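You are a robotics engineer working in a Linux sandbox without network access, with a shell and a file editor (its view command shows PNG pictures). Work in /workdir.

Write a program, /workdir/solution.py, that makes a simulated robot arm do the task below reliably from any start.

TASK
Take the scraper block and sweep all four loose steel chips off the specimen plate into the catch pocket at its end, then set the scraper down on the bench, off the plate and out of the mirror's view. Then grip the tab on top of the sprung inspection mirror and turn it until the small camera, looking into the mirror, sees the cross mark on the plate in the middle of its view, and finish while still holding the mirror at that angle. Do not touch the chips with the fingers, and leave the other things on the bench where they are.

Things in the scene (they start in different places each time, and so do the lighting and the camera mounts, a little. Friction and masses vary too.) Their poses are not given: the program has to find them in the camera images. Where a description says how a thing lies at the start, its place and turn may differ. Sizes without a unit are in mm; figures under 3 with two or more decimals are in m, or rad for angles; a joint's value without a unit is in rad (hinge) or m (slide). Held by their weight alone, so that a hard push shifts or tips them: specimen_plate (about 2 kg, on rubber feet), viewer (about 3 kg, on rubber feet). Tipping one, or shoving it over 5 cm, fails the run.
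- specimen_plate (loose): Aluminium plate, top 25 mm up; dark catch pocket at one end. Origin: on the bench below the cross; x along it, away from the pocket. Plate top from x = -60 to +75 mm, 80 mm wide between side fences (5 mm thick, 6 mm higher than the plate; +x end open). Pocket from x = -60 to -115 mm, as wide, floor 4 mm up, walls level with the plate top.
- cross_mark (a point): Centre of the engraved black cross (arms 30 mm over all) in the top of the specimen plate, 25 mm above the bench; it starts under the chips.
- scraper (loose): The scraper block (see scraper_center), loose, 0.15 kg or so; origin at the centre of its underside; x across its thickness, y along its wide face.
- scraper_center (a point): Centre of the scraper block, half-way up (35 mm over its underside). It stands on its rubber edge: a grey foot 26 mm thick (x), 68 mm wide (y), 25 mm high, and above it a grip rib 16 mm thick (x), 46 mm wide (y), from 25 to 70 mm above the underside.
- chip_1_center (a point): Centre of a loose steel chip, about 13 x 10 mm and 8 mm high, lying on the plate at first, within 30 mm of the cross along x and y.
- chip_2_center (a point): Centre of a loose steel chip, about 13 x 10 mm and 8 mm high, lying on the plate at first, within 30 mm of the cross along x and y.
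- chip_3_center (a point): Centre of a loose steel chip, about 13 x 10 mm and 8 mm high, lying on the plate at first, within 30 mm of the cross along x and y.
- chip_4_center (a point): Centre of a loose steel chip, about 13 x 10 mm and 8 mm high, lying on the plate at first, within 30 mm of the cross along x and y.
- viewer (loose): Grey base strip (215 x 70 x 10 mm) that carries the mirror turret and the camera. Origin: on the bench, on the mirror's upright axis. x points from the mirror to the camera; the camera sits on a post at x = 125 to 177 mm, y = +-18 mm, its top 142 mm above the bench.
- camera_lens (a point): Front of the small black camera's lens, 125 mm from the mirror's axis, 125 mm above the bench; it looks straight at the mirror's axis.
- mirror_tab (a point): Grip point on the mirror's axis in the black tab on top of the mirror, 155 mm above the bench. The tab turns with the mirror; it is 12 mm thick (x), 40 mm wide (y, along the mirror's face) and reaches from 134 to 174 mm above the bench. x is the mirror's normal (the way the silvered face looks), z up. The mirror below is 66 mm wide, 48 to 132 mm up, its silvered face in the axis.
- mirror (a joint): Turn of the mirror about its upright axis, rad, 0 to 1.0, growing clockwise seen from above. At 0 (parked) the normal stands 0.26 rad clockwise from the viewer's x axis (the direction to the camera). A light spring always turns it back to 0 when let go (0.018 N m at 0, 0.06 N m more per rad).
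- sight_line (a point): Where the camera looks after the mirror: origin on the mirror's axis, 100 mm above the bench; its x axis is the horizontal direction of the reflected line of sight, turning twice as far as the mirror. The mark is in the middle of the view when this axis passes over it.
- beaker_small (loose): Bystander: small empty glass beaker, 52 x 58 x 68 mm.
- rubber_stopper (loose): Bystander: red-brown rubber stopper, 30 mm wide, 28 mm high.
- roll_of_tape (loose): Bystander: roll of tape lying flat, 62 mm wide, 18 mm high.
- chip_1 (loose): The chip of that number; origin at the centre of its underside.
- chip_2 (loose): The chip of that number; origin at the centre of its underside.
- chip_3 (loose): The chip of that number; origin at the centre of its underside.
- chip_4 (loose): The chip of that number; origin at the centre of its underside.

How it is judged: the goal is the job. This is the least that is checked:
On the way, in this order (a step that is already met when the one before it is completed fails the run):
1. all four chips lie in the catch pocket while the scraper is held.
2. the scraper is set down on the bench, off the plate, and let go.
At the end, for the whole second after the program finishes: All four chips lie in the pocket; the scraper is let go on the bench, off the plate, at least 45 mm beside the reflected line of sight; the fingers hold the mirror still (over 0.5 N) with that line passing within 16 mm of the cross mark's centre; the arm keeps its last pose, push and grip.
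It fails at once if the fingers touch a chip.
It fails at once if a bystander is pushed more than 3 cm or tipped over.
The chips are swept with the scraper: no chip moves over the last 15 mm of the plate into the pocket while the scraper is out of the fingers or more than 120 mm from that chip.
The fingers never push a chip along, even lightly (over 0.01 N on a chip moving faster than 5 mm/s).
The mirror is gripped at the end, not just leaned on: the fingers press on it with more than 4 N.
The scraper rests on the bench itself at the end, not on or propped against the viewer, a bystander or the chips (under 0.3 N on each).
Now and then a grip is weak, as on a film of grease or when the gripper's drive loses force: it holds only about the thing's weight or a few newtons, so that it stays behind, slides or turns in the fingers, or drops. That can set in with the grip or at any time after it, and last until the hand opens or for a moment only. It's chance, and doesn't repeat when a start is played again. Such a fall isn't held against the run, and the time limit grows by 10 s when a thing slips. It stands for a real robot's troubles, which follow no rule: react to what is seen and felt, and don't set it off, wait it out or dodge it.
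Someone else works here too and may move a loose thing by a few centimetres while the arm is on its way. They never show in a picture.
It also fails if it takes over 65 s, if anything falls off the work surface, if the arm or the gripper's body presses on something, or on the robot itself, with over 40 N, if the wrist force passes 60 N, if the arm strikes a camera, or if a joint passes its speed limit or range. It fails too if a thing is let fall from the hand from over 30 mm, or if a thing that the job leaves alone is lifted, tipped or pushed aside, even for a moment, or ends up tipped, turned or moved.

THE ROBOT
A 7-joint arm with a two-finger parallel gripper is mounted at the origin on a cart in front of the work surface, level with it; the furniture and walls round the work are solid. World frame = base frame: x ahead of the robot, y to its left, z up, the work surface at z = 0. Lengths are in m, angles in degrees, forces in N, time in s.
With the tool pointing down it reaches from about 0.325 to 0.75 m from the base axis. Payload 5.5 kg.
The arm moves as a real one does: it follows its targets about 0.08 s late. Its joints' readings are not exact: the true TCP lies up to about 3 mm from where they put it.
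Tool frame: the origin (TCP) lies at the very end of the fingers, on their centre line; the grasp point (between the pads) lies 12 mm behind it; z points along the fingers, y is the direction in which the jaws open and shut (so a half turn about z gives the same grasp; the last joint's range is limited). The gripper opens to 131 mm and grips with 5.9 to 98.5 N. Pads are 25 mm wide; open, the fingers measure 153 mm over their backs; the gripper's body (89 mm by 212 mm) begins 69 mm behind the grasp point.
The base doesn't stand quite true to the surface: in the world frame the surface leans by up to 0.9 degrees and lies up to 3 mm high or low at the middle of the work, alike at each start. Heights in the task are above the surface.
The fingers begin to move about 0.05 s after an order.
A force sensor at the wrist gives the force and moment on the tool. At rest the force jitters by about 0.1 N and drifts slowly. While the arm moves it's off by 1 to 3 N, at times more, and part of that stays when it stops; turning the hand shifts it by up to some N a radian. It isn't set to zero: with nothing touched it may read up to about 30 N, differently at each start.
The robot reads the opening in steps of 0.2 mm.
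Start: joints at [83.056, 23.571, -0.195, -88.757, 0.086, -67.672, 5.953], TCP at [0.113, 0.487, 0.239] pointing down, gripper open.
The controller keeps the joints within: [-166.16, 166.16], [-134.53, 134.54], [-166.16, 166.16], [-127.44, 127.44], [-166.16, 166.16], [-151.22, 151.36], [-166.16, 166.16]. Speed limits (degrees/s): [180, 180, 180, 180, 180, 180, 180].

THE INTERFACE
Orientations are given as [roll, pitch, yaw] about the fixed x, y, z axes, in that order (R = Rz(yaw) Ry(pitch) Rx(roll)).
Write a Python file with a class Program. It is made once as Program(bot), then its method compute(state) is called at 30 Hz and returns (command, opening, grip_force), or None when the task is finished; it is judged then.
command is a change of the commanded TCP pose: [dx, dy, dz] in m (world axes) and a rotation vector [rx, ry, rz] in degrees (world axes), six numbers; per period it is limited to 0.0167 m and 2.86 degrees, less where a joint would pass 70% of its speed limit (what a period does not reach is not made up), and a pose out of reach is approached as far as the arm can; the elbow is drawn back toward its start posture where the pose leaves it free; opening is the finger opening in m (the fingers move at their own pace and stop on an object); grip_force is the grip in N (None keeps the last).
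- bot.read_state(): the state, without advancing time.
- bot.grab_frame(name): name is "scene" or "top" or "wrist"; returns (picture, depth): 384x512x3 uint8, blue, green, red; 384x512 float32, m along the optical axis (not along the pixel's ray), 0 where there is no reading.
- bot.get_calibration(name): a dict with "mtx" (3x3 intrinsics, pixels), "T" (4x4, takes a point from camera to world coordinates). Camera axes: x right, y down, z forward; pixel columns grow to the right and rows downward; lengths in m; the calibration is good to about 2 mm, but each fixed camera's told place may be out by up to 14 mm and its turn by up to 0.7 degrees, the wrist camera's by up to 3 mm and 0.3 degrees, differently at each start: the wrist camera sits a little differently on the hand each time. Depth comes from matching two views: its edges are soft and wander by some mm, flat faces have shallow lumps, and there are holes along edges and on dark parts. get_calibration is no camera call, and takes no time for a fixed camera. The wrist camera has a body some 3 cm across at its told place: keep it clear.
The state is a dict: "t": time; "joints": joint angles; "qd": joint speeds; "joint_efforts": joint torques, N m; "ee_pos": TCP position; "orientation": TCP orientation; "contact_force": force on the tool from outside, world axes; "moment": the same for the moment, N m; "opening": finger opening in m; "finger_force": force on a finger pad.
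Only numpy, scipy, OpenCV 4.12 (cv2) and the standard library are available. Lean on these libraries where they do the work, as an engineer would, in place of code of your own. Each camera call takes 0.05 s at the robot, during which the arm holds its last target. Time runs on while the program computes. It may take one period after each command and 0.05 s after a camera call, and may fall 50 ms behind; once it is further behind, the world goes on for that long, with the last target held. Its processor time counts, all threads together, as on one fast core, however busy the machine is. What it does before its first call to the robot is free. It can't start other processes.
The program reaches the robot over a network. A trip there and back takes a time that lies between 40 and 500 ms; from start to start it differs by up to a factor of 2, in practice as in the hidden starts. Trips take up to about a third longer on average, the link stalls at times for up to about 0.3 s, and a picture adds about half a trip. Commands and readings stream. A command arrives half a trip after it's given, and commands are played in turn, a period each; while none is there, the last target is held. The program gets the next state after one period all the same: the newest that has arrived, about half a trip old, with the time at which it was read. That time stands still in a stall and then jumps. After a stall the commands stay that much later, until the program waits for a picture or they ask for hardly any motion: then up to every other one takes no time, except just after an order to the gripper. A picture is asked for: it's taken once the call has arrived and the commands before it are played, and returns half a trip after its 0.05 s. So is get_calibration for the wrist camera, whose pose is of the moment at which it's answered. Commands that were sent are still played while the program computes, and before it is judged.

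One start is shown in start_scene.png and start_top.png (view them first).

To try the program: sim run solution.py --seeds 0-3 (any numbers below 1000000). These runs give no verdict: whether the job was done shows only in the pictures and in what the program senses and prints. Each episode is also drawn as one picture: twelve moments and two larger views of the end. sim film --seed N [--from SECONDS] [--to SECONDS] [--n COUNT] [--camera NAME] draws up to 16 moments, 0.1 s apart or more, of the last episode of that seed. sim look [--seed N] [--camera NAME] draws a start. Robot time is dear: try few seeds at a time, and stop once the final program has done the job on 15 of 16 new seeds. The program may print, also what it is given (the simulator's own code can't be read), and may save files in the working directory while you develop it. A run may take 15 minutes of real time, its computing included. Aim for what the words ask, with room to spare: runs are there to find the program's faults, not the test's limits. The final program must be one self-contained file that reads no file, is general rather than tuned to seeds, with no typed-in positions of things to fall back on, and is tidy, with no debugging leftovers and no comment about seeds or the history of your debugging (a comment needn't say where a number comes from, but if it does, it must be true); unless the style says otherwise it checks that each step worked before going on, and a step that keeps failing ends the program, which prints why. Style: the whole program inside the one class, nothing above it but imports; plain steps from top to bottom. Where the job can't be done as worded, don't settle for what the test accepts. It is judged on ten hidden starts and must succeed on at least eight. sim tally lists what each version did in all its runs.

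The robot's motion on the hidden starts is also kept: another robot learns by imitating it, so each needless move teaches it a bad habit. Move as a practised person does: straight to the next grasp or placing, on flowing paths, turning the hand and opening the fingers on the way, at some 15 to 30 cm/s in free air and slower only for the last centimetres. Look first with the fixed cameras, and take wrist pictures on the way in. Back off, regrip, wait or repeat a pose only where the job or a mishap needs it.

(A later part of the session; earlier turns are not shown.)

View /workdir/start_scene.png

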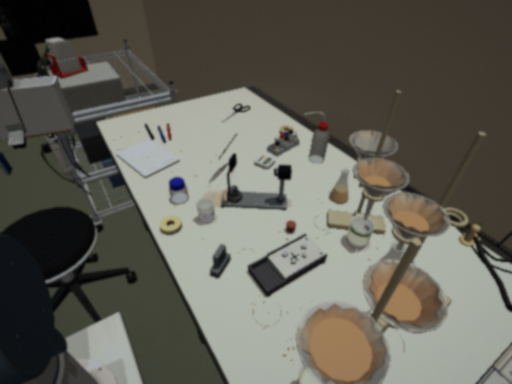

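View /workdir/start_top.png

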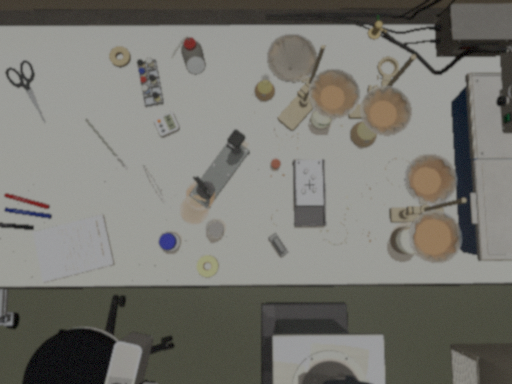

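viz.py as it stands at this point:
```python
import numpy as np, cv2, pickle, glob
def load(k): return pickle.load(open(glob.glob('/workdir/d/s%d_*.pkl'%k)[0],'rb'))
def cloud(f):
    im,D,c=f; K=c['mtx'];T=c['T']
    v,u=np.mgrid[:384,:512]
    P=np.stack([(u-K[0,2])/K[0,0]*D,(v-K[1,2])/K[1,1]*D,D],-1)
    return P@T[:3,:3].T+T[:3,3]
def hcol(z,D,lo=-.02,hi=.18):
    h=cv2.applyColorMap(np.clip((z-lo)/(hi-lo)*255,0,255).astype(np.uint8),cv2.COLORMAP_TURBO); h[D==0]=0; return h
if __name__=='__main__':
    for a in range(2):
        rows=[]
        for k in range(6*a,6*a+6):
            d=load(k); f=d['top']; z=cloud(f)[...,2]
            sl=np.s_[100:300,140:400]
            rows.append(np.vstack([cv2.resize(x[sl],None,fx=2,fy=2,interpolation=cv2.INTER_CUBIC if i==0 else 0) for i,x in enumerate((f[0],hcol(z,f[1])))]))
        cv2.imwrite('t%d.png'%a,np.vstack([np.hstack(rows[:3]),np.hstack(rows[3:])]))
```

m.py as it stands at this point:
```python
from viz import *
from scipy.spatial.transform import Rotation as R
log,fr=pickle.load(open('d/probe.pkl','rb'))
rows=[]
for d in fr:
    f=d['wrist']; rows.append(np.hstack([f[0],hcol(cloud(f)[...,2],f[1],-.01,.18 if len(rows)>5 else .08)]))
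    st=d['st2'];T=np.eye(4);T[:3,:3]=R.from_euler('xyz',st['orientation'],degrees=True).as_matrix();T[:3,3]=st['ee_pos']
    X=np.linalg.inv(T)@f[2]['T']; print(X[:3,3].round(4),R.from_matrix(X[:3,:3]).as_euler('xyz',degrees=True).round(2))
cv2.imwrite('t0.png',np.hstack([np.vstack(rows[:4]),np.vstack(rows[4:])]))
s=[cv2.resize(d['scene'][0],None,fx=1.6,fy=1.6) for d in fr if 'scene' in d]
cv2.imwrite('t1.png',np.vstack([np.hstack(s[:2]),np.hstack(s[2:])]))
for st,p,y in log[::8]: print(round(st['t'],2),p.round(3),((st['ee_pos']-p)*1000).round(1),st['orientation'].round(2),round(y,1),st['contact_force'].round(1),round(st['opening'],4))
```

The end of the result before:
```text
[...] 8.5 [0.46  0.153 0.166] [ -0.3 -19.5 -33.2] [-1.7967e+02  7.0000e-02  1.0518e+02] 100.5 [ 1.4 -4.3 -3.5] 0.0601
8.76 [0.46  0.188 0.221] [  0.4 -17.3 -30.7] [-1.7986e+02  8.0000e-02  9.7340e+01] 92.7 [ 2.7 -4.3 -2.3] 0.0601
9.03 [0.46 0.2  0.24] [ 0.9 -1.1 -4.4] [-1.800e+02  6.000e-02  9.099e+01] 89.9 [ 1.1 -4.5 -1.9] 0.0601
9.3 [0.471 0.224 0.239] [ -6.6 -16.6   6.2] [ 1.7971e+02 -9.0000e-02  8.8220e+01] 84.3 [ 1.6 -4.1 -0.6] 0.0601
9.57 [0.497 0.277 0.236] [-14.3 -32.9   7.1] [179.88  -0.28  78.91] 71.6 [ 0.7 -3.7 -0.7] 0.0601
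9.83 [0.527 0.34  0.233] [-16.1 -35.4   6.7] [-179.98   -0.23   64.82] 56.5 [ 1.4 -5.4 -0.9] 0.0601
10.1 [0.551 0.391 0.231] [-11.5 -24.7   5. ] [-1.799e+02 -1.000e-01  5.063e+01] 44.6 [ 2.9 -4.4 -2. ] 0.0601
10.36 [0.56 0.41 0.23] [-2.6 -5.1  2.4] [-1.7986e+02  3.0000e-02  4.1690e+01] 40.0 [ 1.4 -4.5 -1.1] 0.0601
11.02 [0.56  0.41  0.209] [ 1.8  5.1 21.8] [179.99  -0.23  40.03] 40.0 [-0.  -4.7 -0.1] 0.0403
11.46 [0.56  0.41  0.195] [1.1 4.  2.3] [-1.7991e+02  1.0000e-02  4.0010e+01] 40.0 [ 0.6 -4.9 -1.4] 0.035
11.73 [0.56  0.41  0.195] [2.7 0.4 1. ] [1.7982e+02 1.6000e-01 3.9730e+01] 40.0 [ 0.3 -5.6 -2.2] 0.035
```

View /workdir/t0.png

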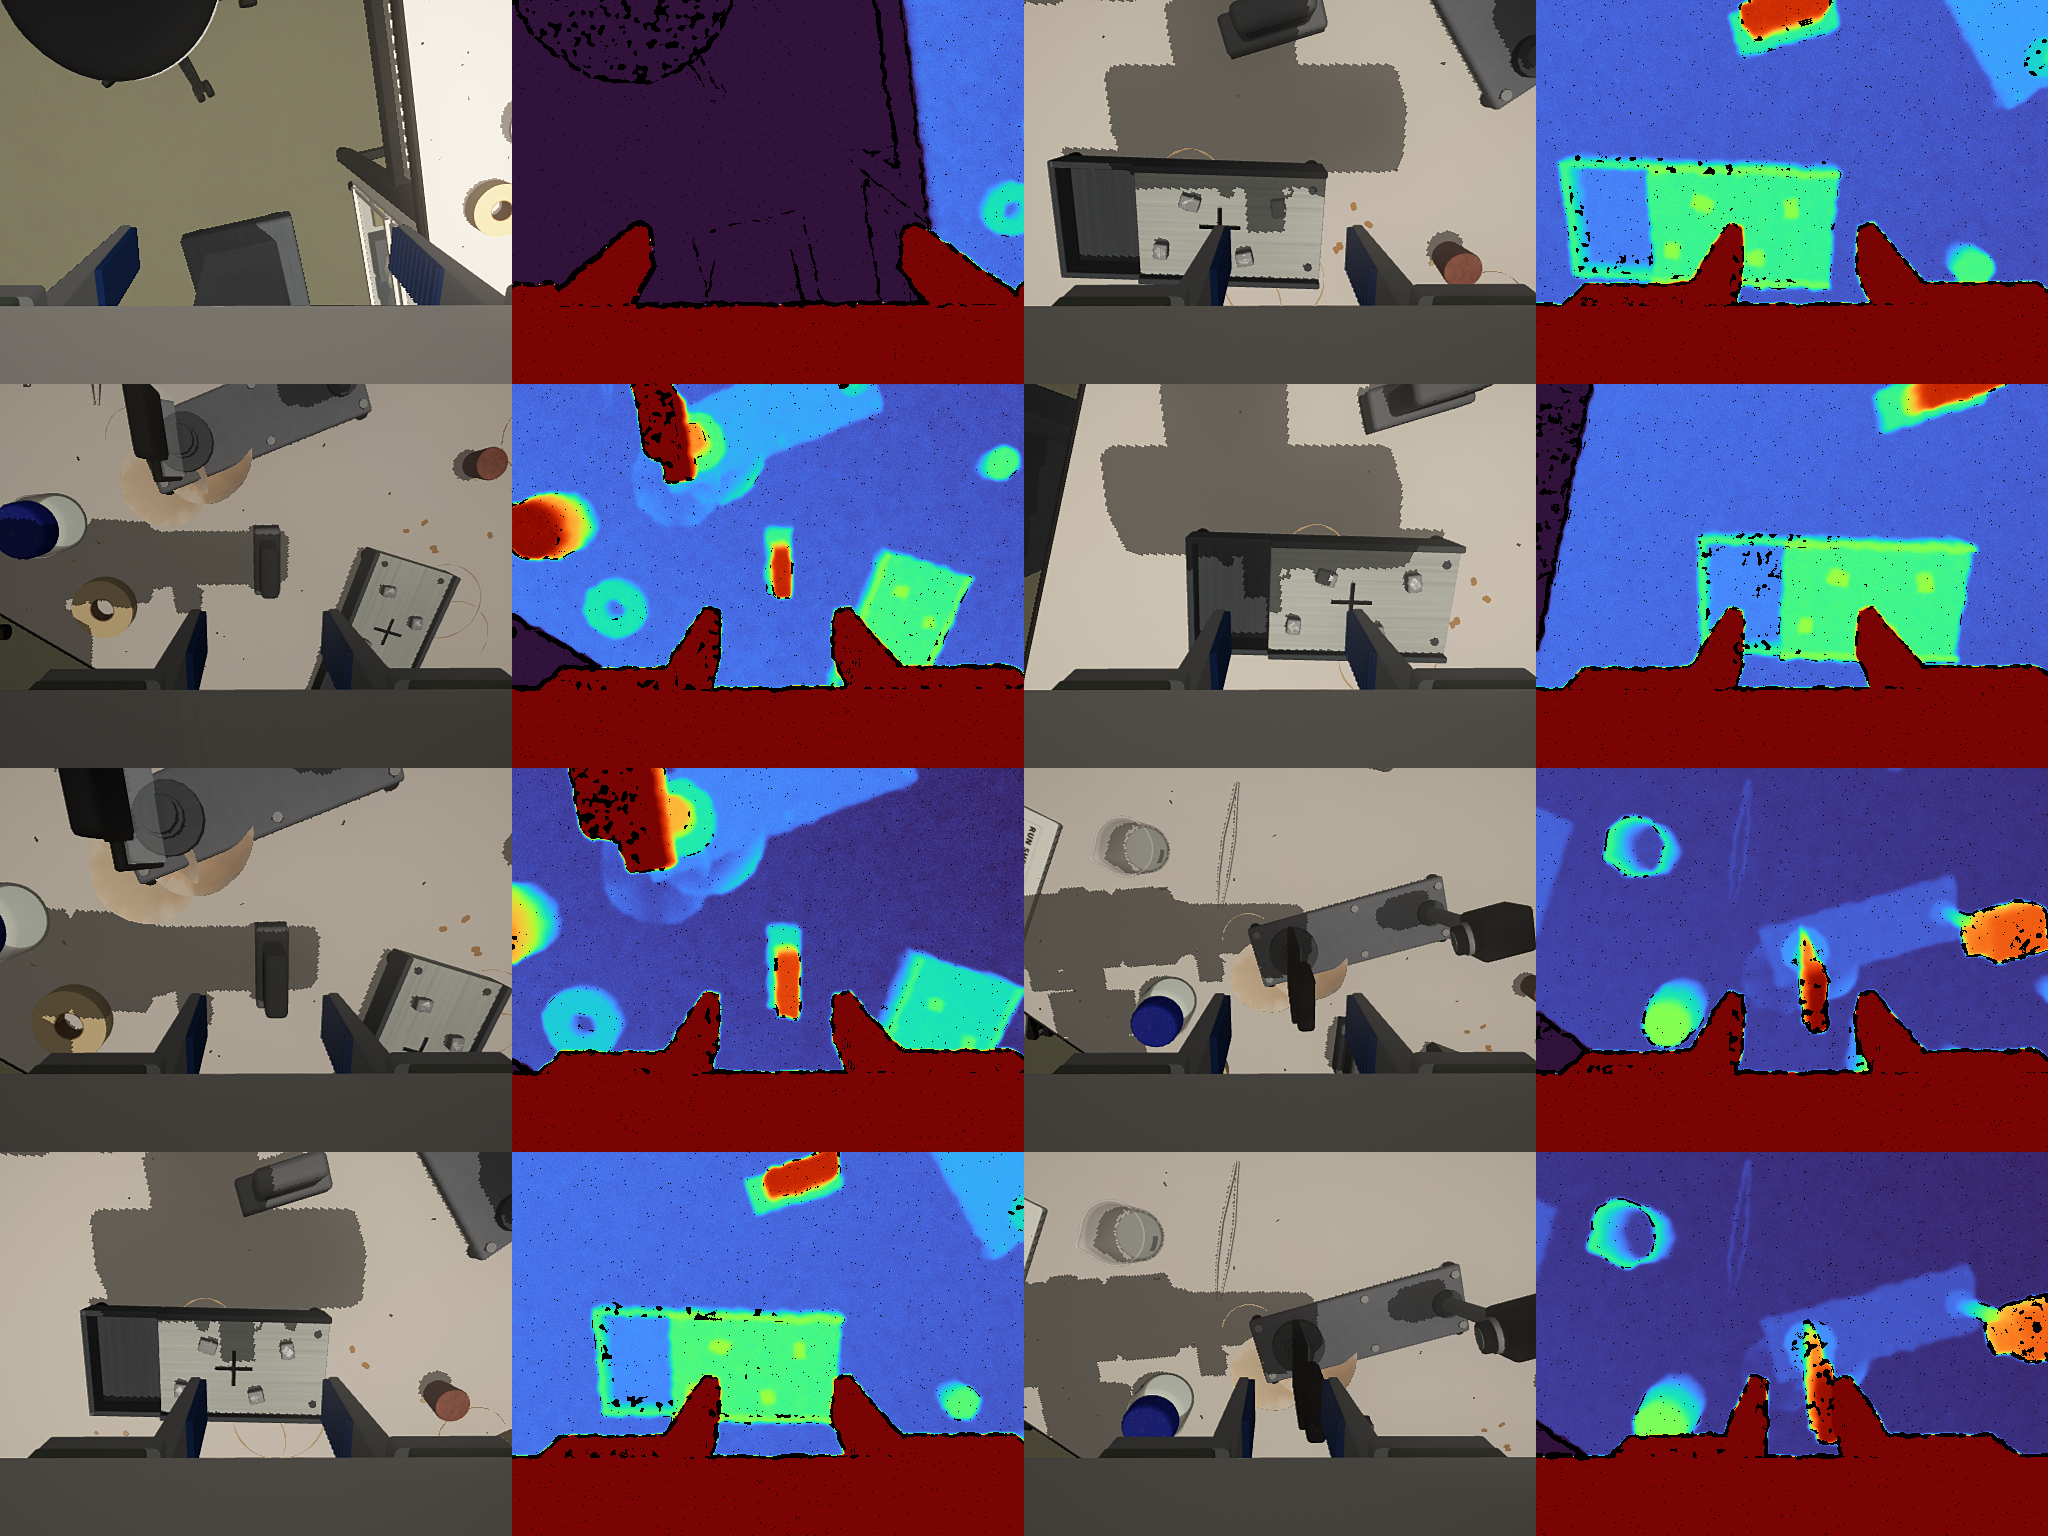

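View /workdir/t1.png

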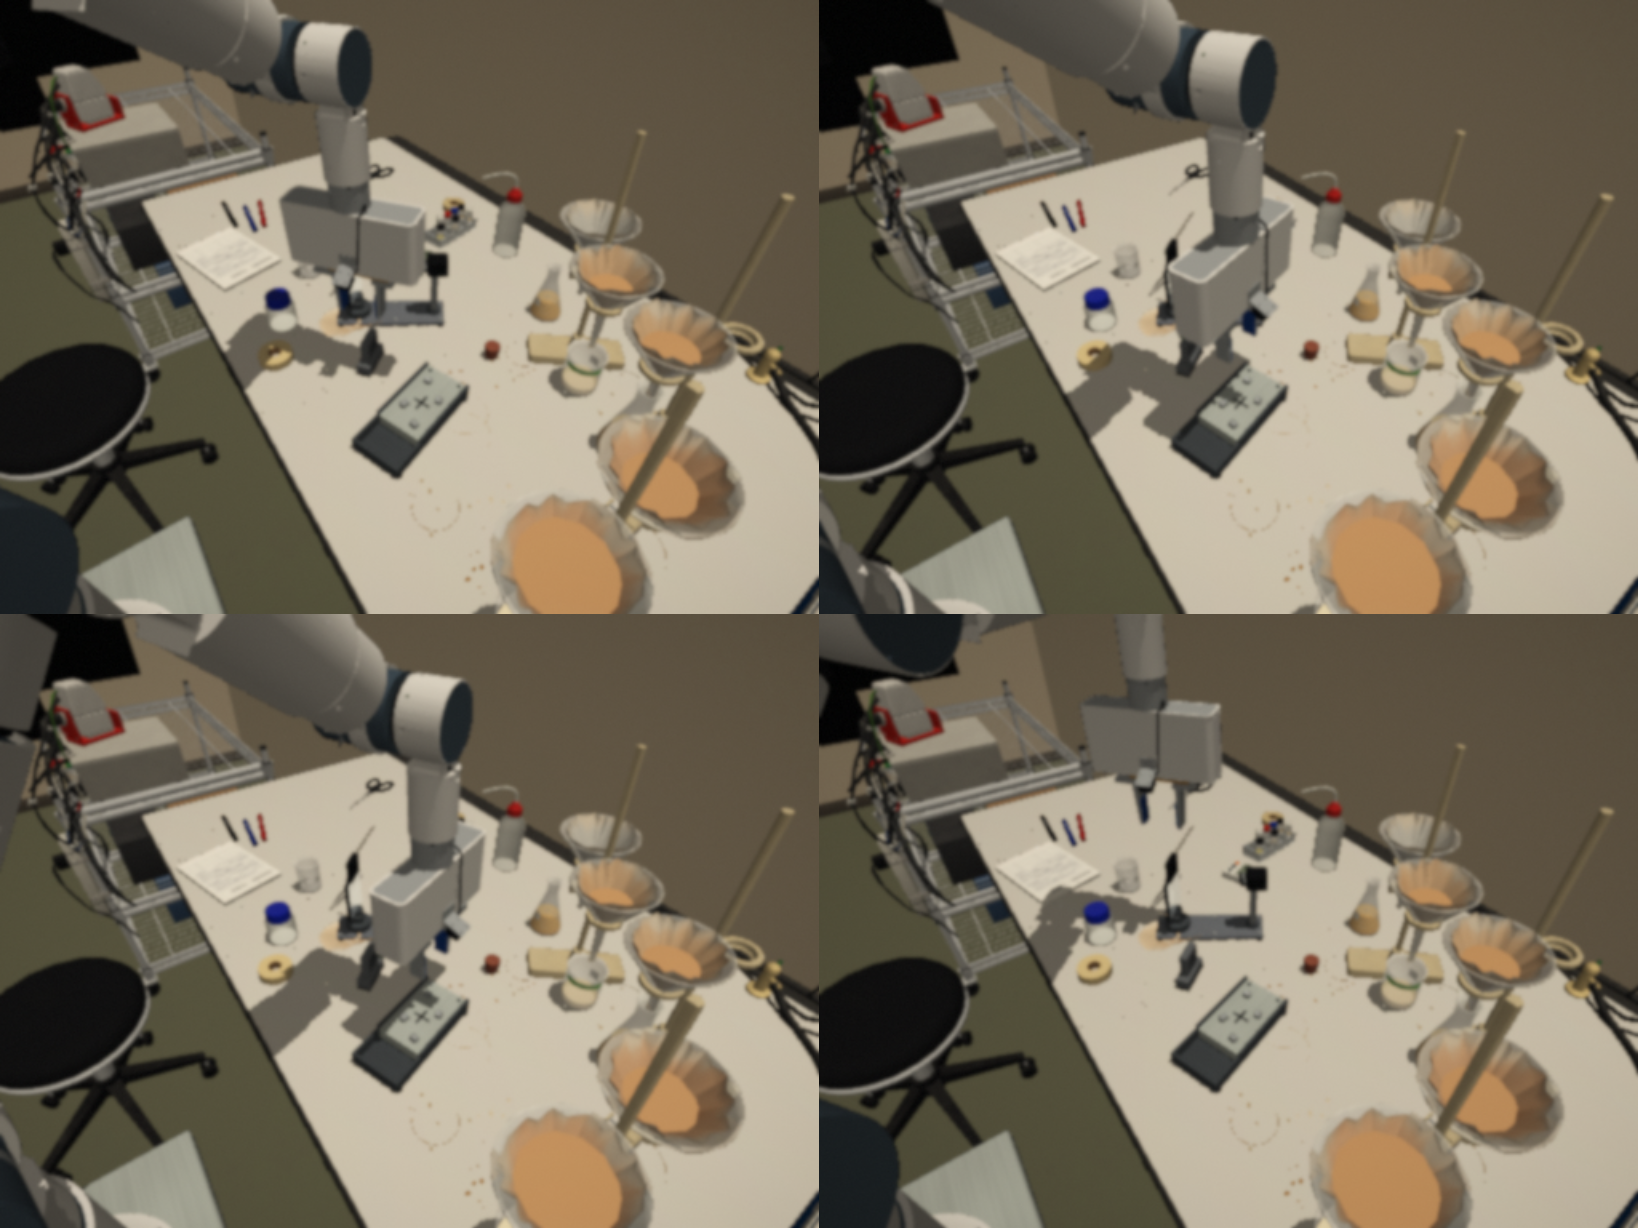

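```bash
cd /workdir; cat > m.py <<'E'
from viz import *
np.set_printoptions(suppress=True,linewidth=200)
log,fr=pickle.load(open('d/probe.pkl','rb'))
off=np.array([0.113,0.487,0.239])-log[0][0]['ee_pos']
for st,p,y in log[:4]+log[-26:]: print(round(st['t'],2),p.round(3),((st['ee_pos']-p-off)*1000).round(1),st['orientation'].round(2),st['joints'].round(2),st['contact_force'].round(1),round(st['opening'],4))
for k in range(12): print(load(k)['state']['ee_pos'].round(4),load(k)['state']['joints'].round(2))
from scipy.spatial.transform import Rotation as R
for k in range(12):
    d=load(k); st=d['state'];T=np.eye(4);T[:3,:3]=R.from_euler('xyz',st['orientation'],degrees=True).as_matrix();T[:3,3]=st['ee_pos']
    X=np.linalg.inv(T)@d['wrist'][2]['T']; print(X[:3,3].round(4),R.from_matrix(X[:3,:3]).as_euler('xyz',degrees=True).round(2),d['wrist'][2]['mtx'][[0,0,1],[0,2,2]].round(1))
def cr(i,x0,y0,w,h,s): 
    im=fr[i]['wrist'][0][y0:y0+h,x0:x0+w]; return cv2.resize((255*(im/255.)**.6).astype(np.uint8),None,fx=s,fy=s,interpolation=cv2.INTER_CUBIC)
cv2.imwrite('t0.png',np.vstack([np.hstack([cr(2,160,130,220,190,4),cr(4,110,130,220,190,4)]),np.hstack([cr(6,180,130,220,190,4),cr(7,180,130,220,190,4)])]))
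E
python3 m.py
```

View /workdir/t0.png

```text
0.0 [0.112 0.484 0.236] [-1.4 -3.1 -2.9] [-179.94    0.4    76.94] [ 83.07  23.58  -0.12 -89.14   0.16 -67.67   5.95] [ 0.6 -4.5 -2. ] 0.1312
0.18 [0.112 0.483 0.236] [-1.8 -2.8 -2.8] [-179.94    0.39   76.94] [ 83.06  23.57  -0.12 -89.14   0.16 -67.67   5.95] [ 0.7 -4.4 -1.8] 0.1312
0.21 [0.113 0.483 0.236] [-2.5 -2.5 -2.7] [-179.94    0.4    76.94] [ 83.06  23.57  -0.12 -89.14   0.16 -67.67   5.95] [ 0.6 -4.6 -2. ] 0.1312
0.25 [0.114 0.483 0.236] [-3.6 -1.9 -2.6] [-179.95    0.39   76.94] [ 83.06  23.57  -0.12 -89.14   0.16 -67.67   5.95] [ 0.7 -4.6 -2.3] 0.1312
10.36 [0.56 0.41 0.23] [-3.9 -8.3 -0.5] [-179.86    0.03   41.69] [ 37.12  48.1    8.46 -45.4   -6.15 -86.86   1.44] [ 1.4 -4.5 -1.1] 0.0601
10.4 [0.56 0.41 0.23] [-2.3 -5.  -0.5] [-179.85    0.05   40.94] [ 37.16  48.63   8.86 -44.38  -6.5  -87.39   2.41] [ 0.9 -4.2 -2.4] 0.0601
10.82 [0.56  0.41  0.228] [-0.1  0.1  1.3] [-179.99    0.01   39.96] [ 37.18  49.25   9.85 -42.98  -7.43 -88.22   3.91] [-0.2 -4.2 -1.8] 0.0601
10.85 [0.56  0.41  0.226] [-0.1  0.1  3.3] [-179.98    0.02   39.96] [ 37.17  49.26   9.86 -42.97  -7.44 -88.22   3.91] [-0.1 -4.3 -1.8] 0.0601
10.89 [0.56  0.41  0.223] [0. 0. 6.] [-179.99    0.02   39.95] [ 37.15  49.26   9.88 -42.98  -7.46 -88.22   3.92] [ 0.2 -4.8 -2.2] 0.0597
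10.92 [0.56 0.41 0.22] [0.1 0.1 9.3] [180.     0.02  39.95] [ 37.15  49.26   9.91 -42.98  -7.5  -88.22   3.94] [ 0.5 -4.8 -1.9] 0.0573
10.95 [0.56  0.41  0.216] [ 0.1  0.4 13.1] [179.99  -0.01  39.96] [ 37.15  49.25   9.96 -42.98  -7.55 -88.2    3.96] [ 0.2 -4.7 -0.8] 0.052
10.99 [0.56  0.41  0.213] [ 0.4  1.3 16.2] [179.99  -0.15  40.01] [ 37.17  49.22  10.01 -43.16  -7.59 -87.93   3.99] [ 0.3 -5.3 -0.3] 0.0437
11.02 [0.56  0.41  0.209] [ 0.6  1.9 18.9] [179.99  -0.23  40.03] [ 37.17  49.21  10.02 -43.37  -7.6  -87.64   4.01] [-0.  -4.7 -0.1] 0.0403
11.06 [0.56  0.41  0.205] [ 0.5  2.5 19.1] [-179.99   -0.27   40.08] [ 37.17  49.23  10.03 -43.92  -7.59 -87.04   4.03] [-1.5 -4.4 -0.2] 0.0371
11.08 [0.56  0.41  0.202] [ 0.3  2.6 19.7] [-179.98   -0.25   40.1 ] [ 37.15  49.25  10.03 -44.33  -7.59 -86.64   4.05] [-1.6 -4.8  0.1] 0.0363
11.12 [0.56  0.41  0.199] [-0.1  2.5 18.6] [-179.97   -0.21   40.13] [ 37.12  49.27  10.03 -44.91  -7.59 -86.08   4.07] [ 0.2 -5.  -1.4] 0.0356
11.14 [0.56  0.41  0.197] [-0.2  2.4 17.8] [-179.98   -0.19   40.15] [ 37.1   49.31  10.02 -45.33  -7.59 -85.64   4.08] [ 0.1 -4.6 -2.4] 0.0353
11.19 [0.56  0.41  0.195] [-0.5  2.4 13. ] [-179.95   -0.15   40.18] [ 37.05  49.41  10.03 -46.14  -7.59 -84.79   4.11] [-0.7 -4.2 -0.7] 0.0351
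11.22 [0.56  0.41  0.195] [-0.7  2.5  9.3] [-179.93   -0.09   40.19] [ 37.02  49.5   10.03 -46.62  -7.59 -84.26   4.13] [-0.1 -3.6 -2. ] 0.0351
11.26 [0.56  0.41  0.195] [-1.1  2.3  5.5] [-179.91   -0.01   40.2 ] [ 36.99  49.61  10.03 -47.05  -7.58 -83.81   4.15] [ 0.5 -4.2 -2.2] 0.035
11.46 [0.56  0.41  0.195] [-0.1  0.8 -0.6] [-179.91    0.01   40.01] [ 36.81  49.73  10.02 -47.81  -7.6  -82.96   4.25] [ 0.6 -4.9 -1.4] 0.035
11.5 [0.56  0.41  0.195] [-0.2  0.8 -0.7] [-179.91    0.01   40.01] [ 36.81  49.74  10.02 -47.81  -7.59 -82.95   4.25] [ 0.2 -4.9 -1.7] 0.035
11.53 [0.56  0.41  0.195] [-0.4  0.9 -1. ] [-179.89    0.04   40.02] [ 36.82  49.75  10.03 -47.83  -7.59 -82.95   4.26] [ 0.1 -5.1 -2.2] 0.035
11.57 [0.56  0.41  0.195] [-0.5  0.9 -1.3] [-179.88    0.06   39.99] [ 36.81  49.77  10.04 -47.84  -7.58 -82.94   4.29] [-0.3 -4.6 -2.6] 0.035
11.59 [0.56  0.41  0.195] [-0.4  0.9 -1.2] [-179.88    0.04   39.97] [ 36.8   49.76  10.04 -47.85  -7.59 -82.93   4.3 ] [-0.6 -4.2 -2.1] 0.035
11.63 [0.56  0.41  0.195] [ 0.3  0.  -0.9] [-179.96    0.03   39.89] [ 36.76  49.74  10.03 -47.87  -7.65 -82.92   4.34] [-0.8 -4.8 -1.6] 0.035
11.66 [0.56  0.41  0.195] [ 0.7 -0.7 -1. ] [179.97   0.04  39.85] [ 36.72  49.74  10.03 -47.9   -7.72 -82.91   4.36] [-0.2 -5.3 -1.5] 0.035
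11.69 [0.56  0.41  0.195] [ 1.3 -1.9 -1.3] [179.88   0.09  39.78] [ 36.67  49.75  10.03 -47.95  -7.81 -82.9    4.39] [-0.3 -5.  -2.5] 0.035
11.73 [0.56  0.41  0.195] [ 1.5 -2.8 -1.9] [179.82   0.16  39.73] [ 36.6   49.76  10.08 -48.02  -7.91 -82.9    4.43] [ 0.3 -5.6 -2.2] 0.035
11.76 [0.56  0.41  0.195] [ 1.5 -2.9 -2.1] [179.83   0.18  39.73] [ 36.57  49.75  10.15 -48.05  -7.96 -82.9    4.45] [ 0.6 -5.3 -2. ] 0.035
[0.1118 0.4838 0.2362] [ 83.06  23.57  -0.12 -89.14   0.15 -67.67   5.95]
[0.1119 0.4838 0.2362] [ 83.06  23.57  -0.12 -89.14   0.16 -67.67   5.95]
[0.1118 0.4838 0.2362] [ 83.06  23.57  -0.12 -89.14   0.16 -67.67   5.95]
[0.1119 0.4838 0.2362] [ 83.06  23.57  -0.12 -89.14   0.16 -67.67   5.95]
[0.1119 0.4838 0.2362] [ 83.06  23.57  -0.12 -89.14   0.16 -67.67   5.95]
[0.1118 0.4838 0.2362] [ 83.06  23.57  -0.12 -89.14   0.16 -67.67   5.95]
[0.1118 0.4838 0.2362] [ 83.06  23.57  -0.12 -89.14   0.16 -67.67   5.95]
[0.1118 0.4838 0.2362] [ 83.06  23.57  -0.12 -89.14   0.16 -67.67   5.95]
[0.1118 0.4838 0.2362] [ 83.06  23.57  -0.12 -89.14   0.16 -67.67   5.95]
[0.1119 0.4838 0.2362] [ 83.06  23.57  -0.12 -89.14   0.15 -67.67   5.95]
[0.1119 0.4838 0.2362] [ 83.06  23.57  -0.12 -89.14   0.16 -67.67   5.95]
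[0.1119 0.4838 0.2362] [ 83.06  23.57  -0.12 -89.14   0.16 -67.67   5.95]
[ 0.0792 -0.0101 -0.1806] [-15.19   0.05  89.98] [374.7 248.7 189.6]
[ 0.0792 -0.0101 -0.1807] [-15.19   0.05  89.97] [374.7 248.7 189.6]
[ 0.0792 -0.0101 -0.1807] [-15.19   0.05  89.97] [374.7 248.7 189.6]
[ 0.0792 -0.0101 -0.1807] [-15.19   0.05  89.97] [374.7 248.7 189.6]
[ 0.0792 -0.0101 -0.1807] [-15.19   0.05  89.97] [374.7 248.7 189.6]
[ 0.0792 -0.0101 -0.1806] [-15.19   0.06  89.97] [374.7 248.7 189.6]
[ 0.0792 -0.0101 -0.1807] [-15.19   0.05  89.97] [374.7 248.7 189.6]
[ 0.0792 -0.0101 -0.1807] [-15.19   0.06  89.97] [374.7 248.7 189.6]
[ 0.0792 -0.0101 -0.1807] [-15.19   0.05  89.97] [374.7 248.7 189.6]
[ 0.0792 -0.0101 -0.1807] [-15.19   0.05  89.97] [374.7 248.7 189.6]
[ 0.0792 -0.0101 -0.1807] [-15.19   0.05  89.97] [374.7 248.7 189.6]
[ 0.0792 -0.0101 -0.1807] [-15.19   0.05  89.97] [374.7 248.7 189.6]
```

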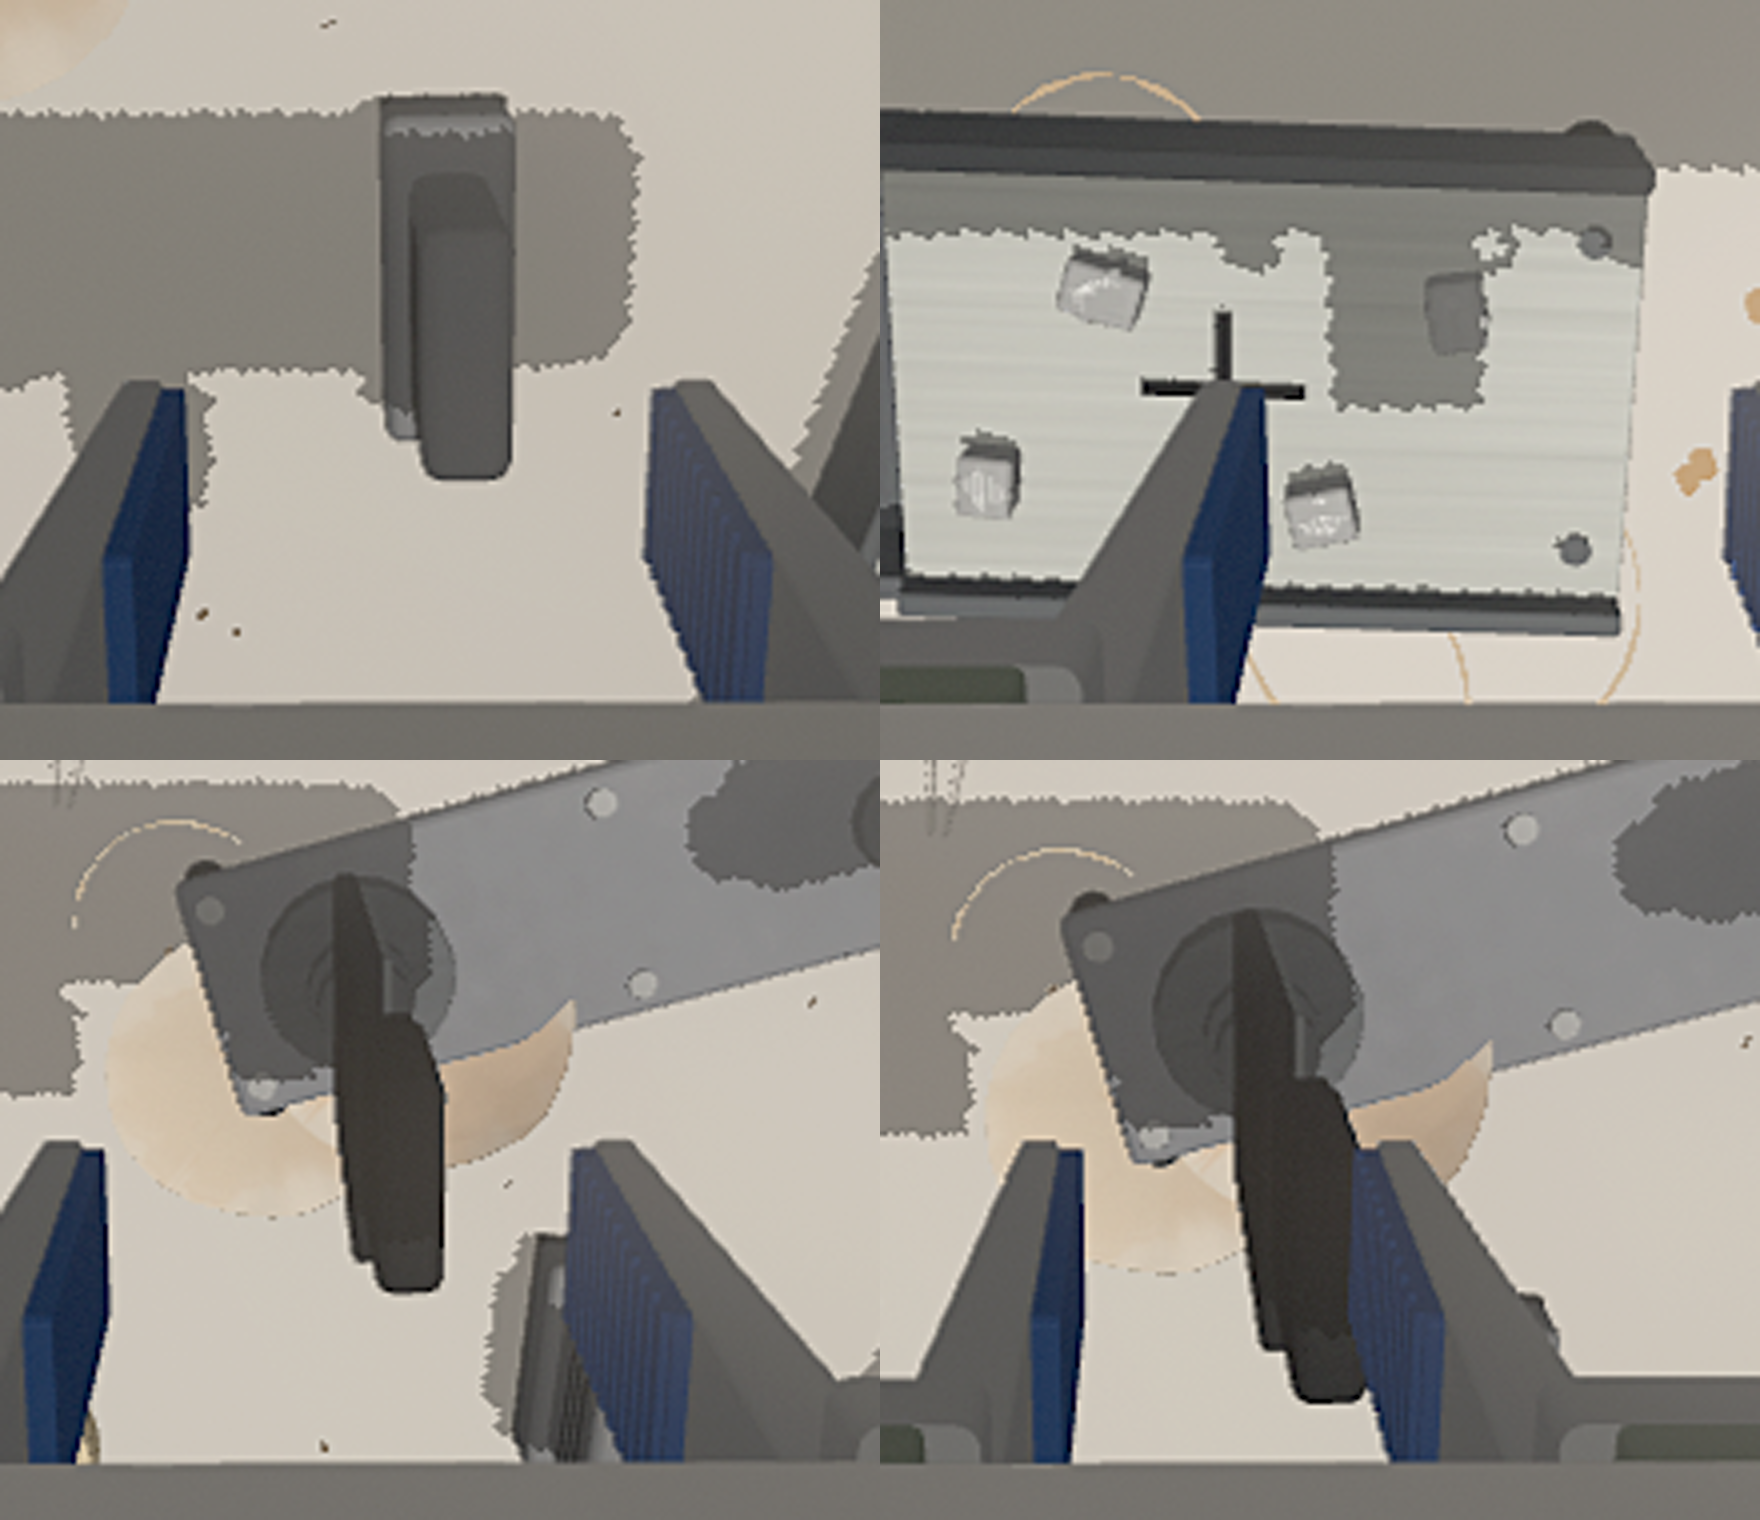

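```bash
cd /workdir; cat > m.py <<'E'
from viz import *
from scipy.spatial.transform import Rotation as R
np.set_printoptions(suppress=True,linewidth=200)
log,fr=pickle.load(open('d/probe.pkl','rb'))
def pose(st):
    T=np.eye(4);T[:3,:3]=R.from_euler('xyz',st['orientation'],degrees=True).as_matrix();T[:3,3]=st['ee_pos'];return T
def plane(P,D):
    p=P[D>0][::7]; p=p[abs(p[:,2])<.03]; c=np.array([0,0,np.median(p[:,2])]); A=np.c_[p[:,0]-.5,p[:,1]-.2,np.ones(len(p))]
    for t in (.01,.006,.003,.002):
        m=abs(A@c-p[:,2])<t; c=np.linalg.lstsq(A[m],p[m,2],rcond=None)[0]
    return c,(A@c-p[:,2])[m].std()
for i,d in enumerate(fr):
    P=cloud(d['wrist']); c,s=plane(P,d['wrist'][1]); h=P[...,2]-c[0]*(P[...,0]-.5)-c[1]*(P[...,1]-.2)-c[2]
    f=lambda a,b: np.median(h[(h>a)&(h<b)&(d['wrist'][1]>0)])*1000
    print(np.degrees(c[:2]).round(2),round(c[2]*1000,1),round(s*1000,2),np.round([f(.006,.014),f(.02,.029),f(.062,.078),f(.166,.18)],1))
# hand outline from scene/top cameras
ims=[]
for ax in (0,1):
    im=np.zeros((700,500,3),np.uint8)
    for d in fr:
      for cam,col in (('top',(0,255,0)),('scene',(0,128,255)),('wrist',(255,255,255))):
        if cam not in d: continue
        p=cloud(d[cam])[d[cam][1]>0]; T=pose(d['st2']); q=(p-T[:3,3])@T[:3,:3]
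        q=q[(abs(q[:,:2])<.125).all(1)&(q[:,2]<.01)&(q[:,2]>-.33)]
        im[(680+q[:,2]*2000).astype(int).clip(0,699),(250+q[:,ax]*2000).astype(int)]=col
    for z in range(0,340,50): cv2.line(im,(0,680-2*z),(20,680-2*z),(255,255,255)); cv2.putText(im,str(z),(22,684-2*z),0,.4,(255,255,255))
    for x in range(-100,101,50): cv2.line(im,(250+2*x,0),(250+2*x,15),(255,255,255))
    ims.append(im)
# rectified viewer at z=10mm
d=fr[6]; im,D,c=d['wrist']; pl,_=plane(cloud(d['wrist']),D)
u,v=np.meshgrid(np.arange(900),np.arange(700)); a=np.radians(-33.5); x=(u-200)/3000; y=(350-v)/3000
X=.5625+x*np.cos(a)-y*np.sin(a); Y=.405+x*np.sin(a)+y*np.cos(a); Z=pl[0]*(X-.5)+pl[1]*(Y-.2)+pl[2]+.01
q=(np.stack([X,Y,Z],-1)-c['T'][:3,3])@c['T'][:3,:3]; q=q@c['mtx'].T
r=cv2.remap(im,(q[...,0]/q[...,2]).astype('f'),(q[...,1]/q[...,2]).astype('f'),cv2.INTER_CUBIC); ims.append((255*(r/255.)**.6).astype(np.uint8))
fing=np.vstack([np.hstack([load(k)['wrist'][0][200:320,60:460] for k in range(j,j+4)]) for j in (0,4,8)])
top=np.hstack(ims); cv2.imwrite('t0.png',np.vstack([top,np.pad(fing,((0,0),(0,top.shape[1]-1600),(0,0)))]))
E
python3 m.py
```

View /workdir/t0.png

```text
[-0.59 -0.  ] 0.3 0.84 [ 10.3  23.6  69.6 170.8]
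[-0.67  0.08] 0.7 0.8 [ 10.2  25.5  74.7 173.9]
[-0.66  0.15] -4.6 0.74 [ 10.2  25.4  69.5 173.8]
[-0.43 -0.07] 1.0 0.74 [ 10.2  25.3  69.6 174.7]
[-0.39 -0.07] -0.4 0.73 [ 10.3  25.3  69.5 171.8]
[-0.44  0.02] 0.5 0.72 [  9.5  25.3  69.4 171.7]
[-0.65 -0.01] 1.6 0.83 [ 10.1  24.9  74.8 173.8]
[-0.65  0.07] -1.0 0.8 [ 10.2  25.2  74.5 174.1]
```

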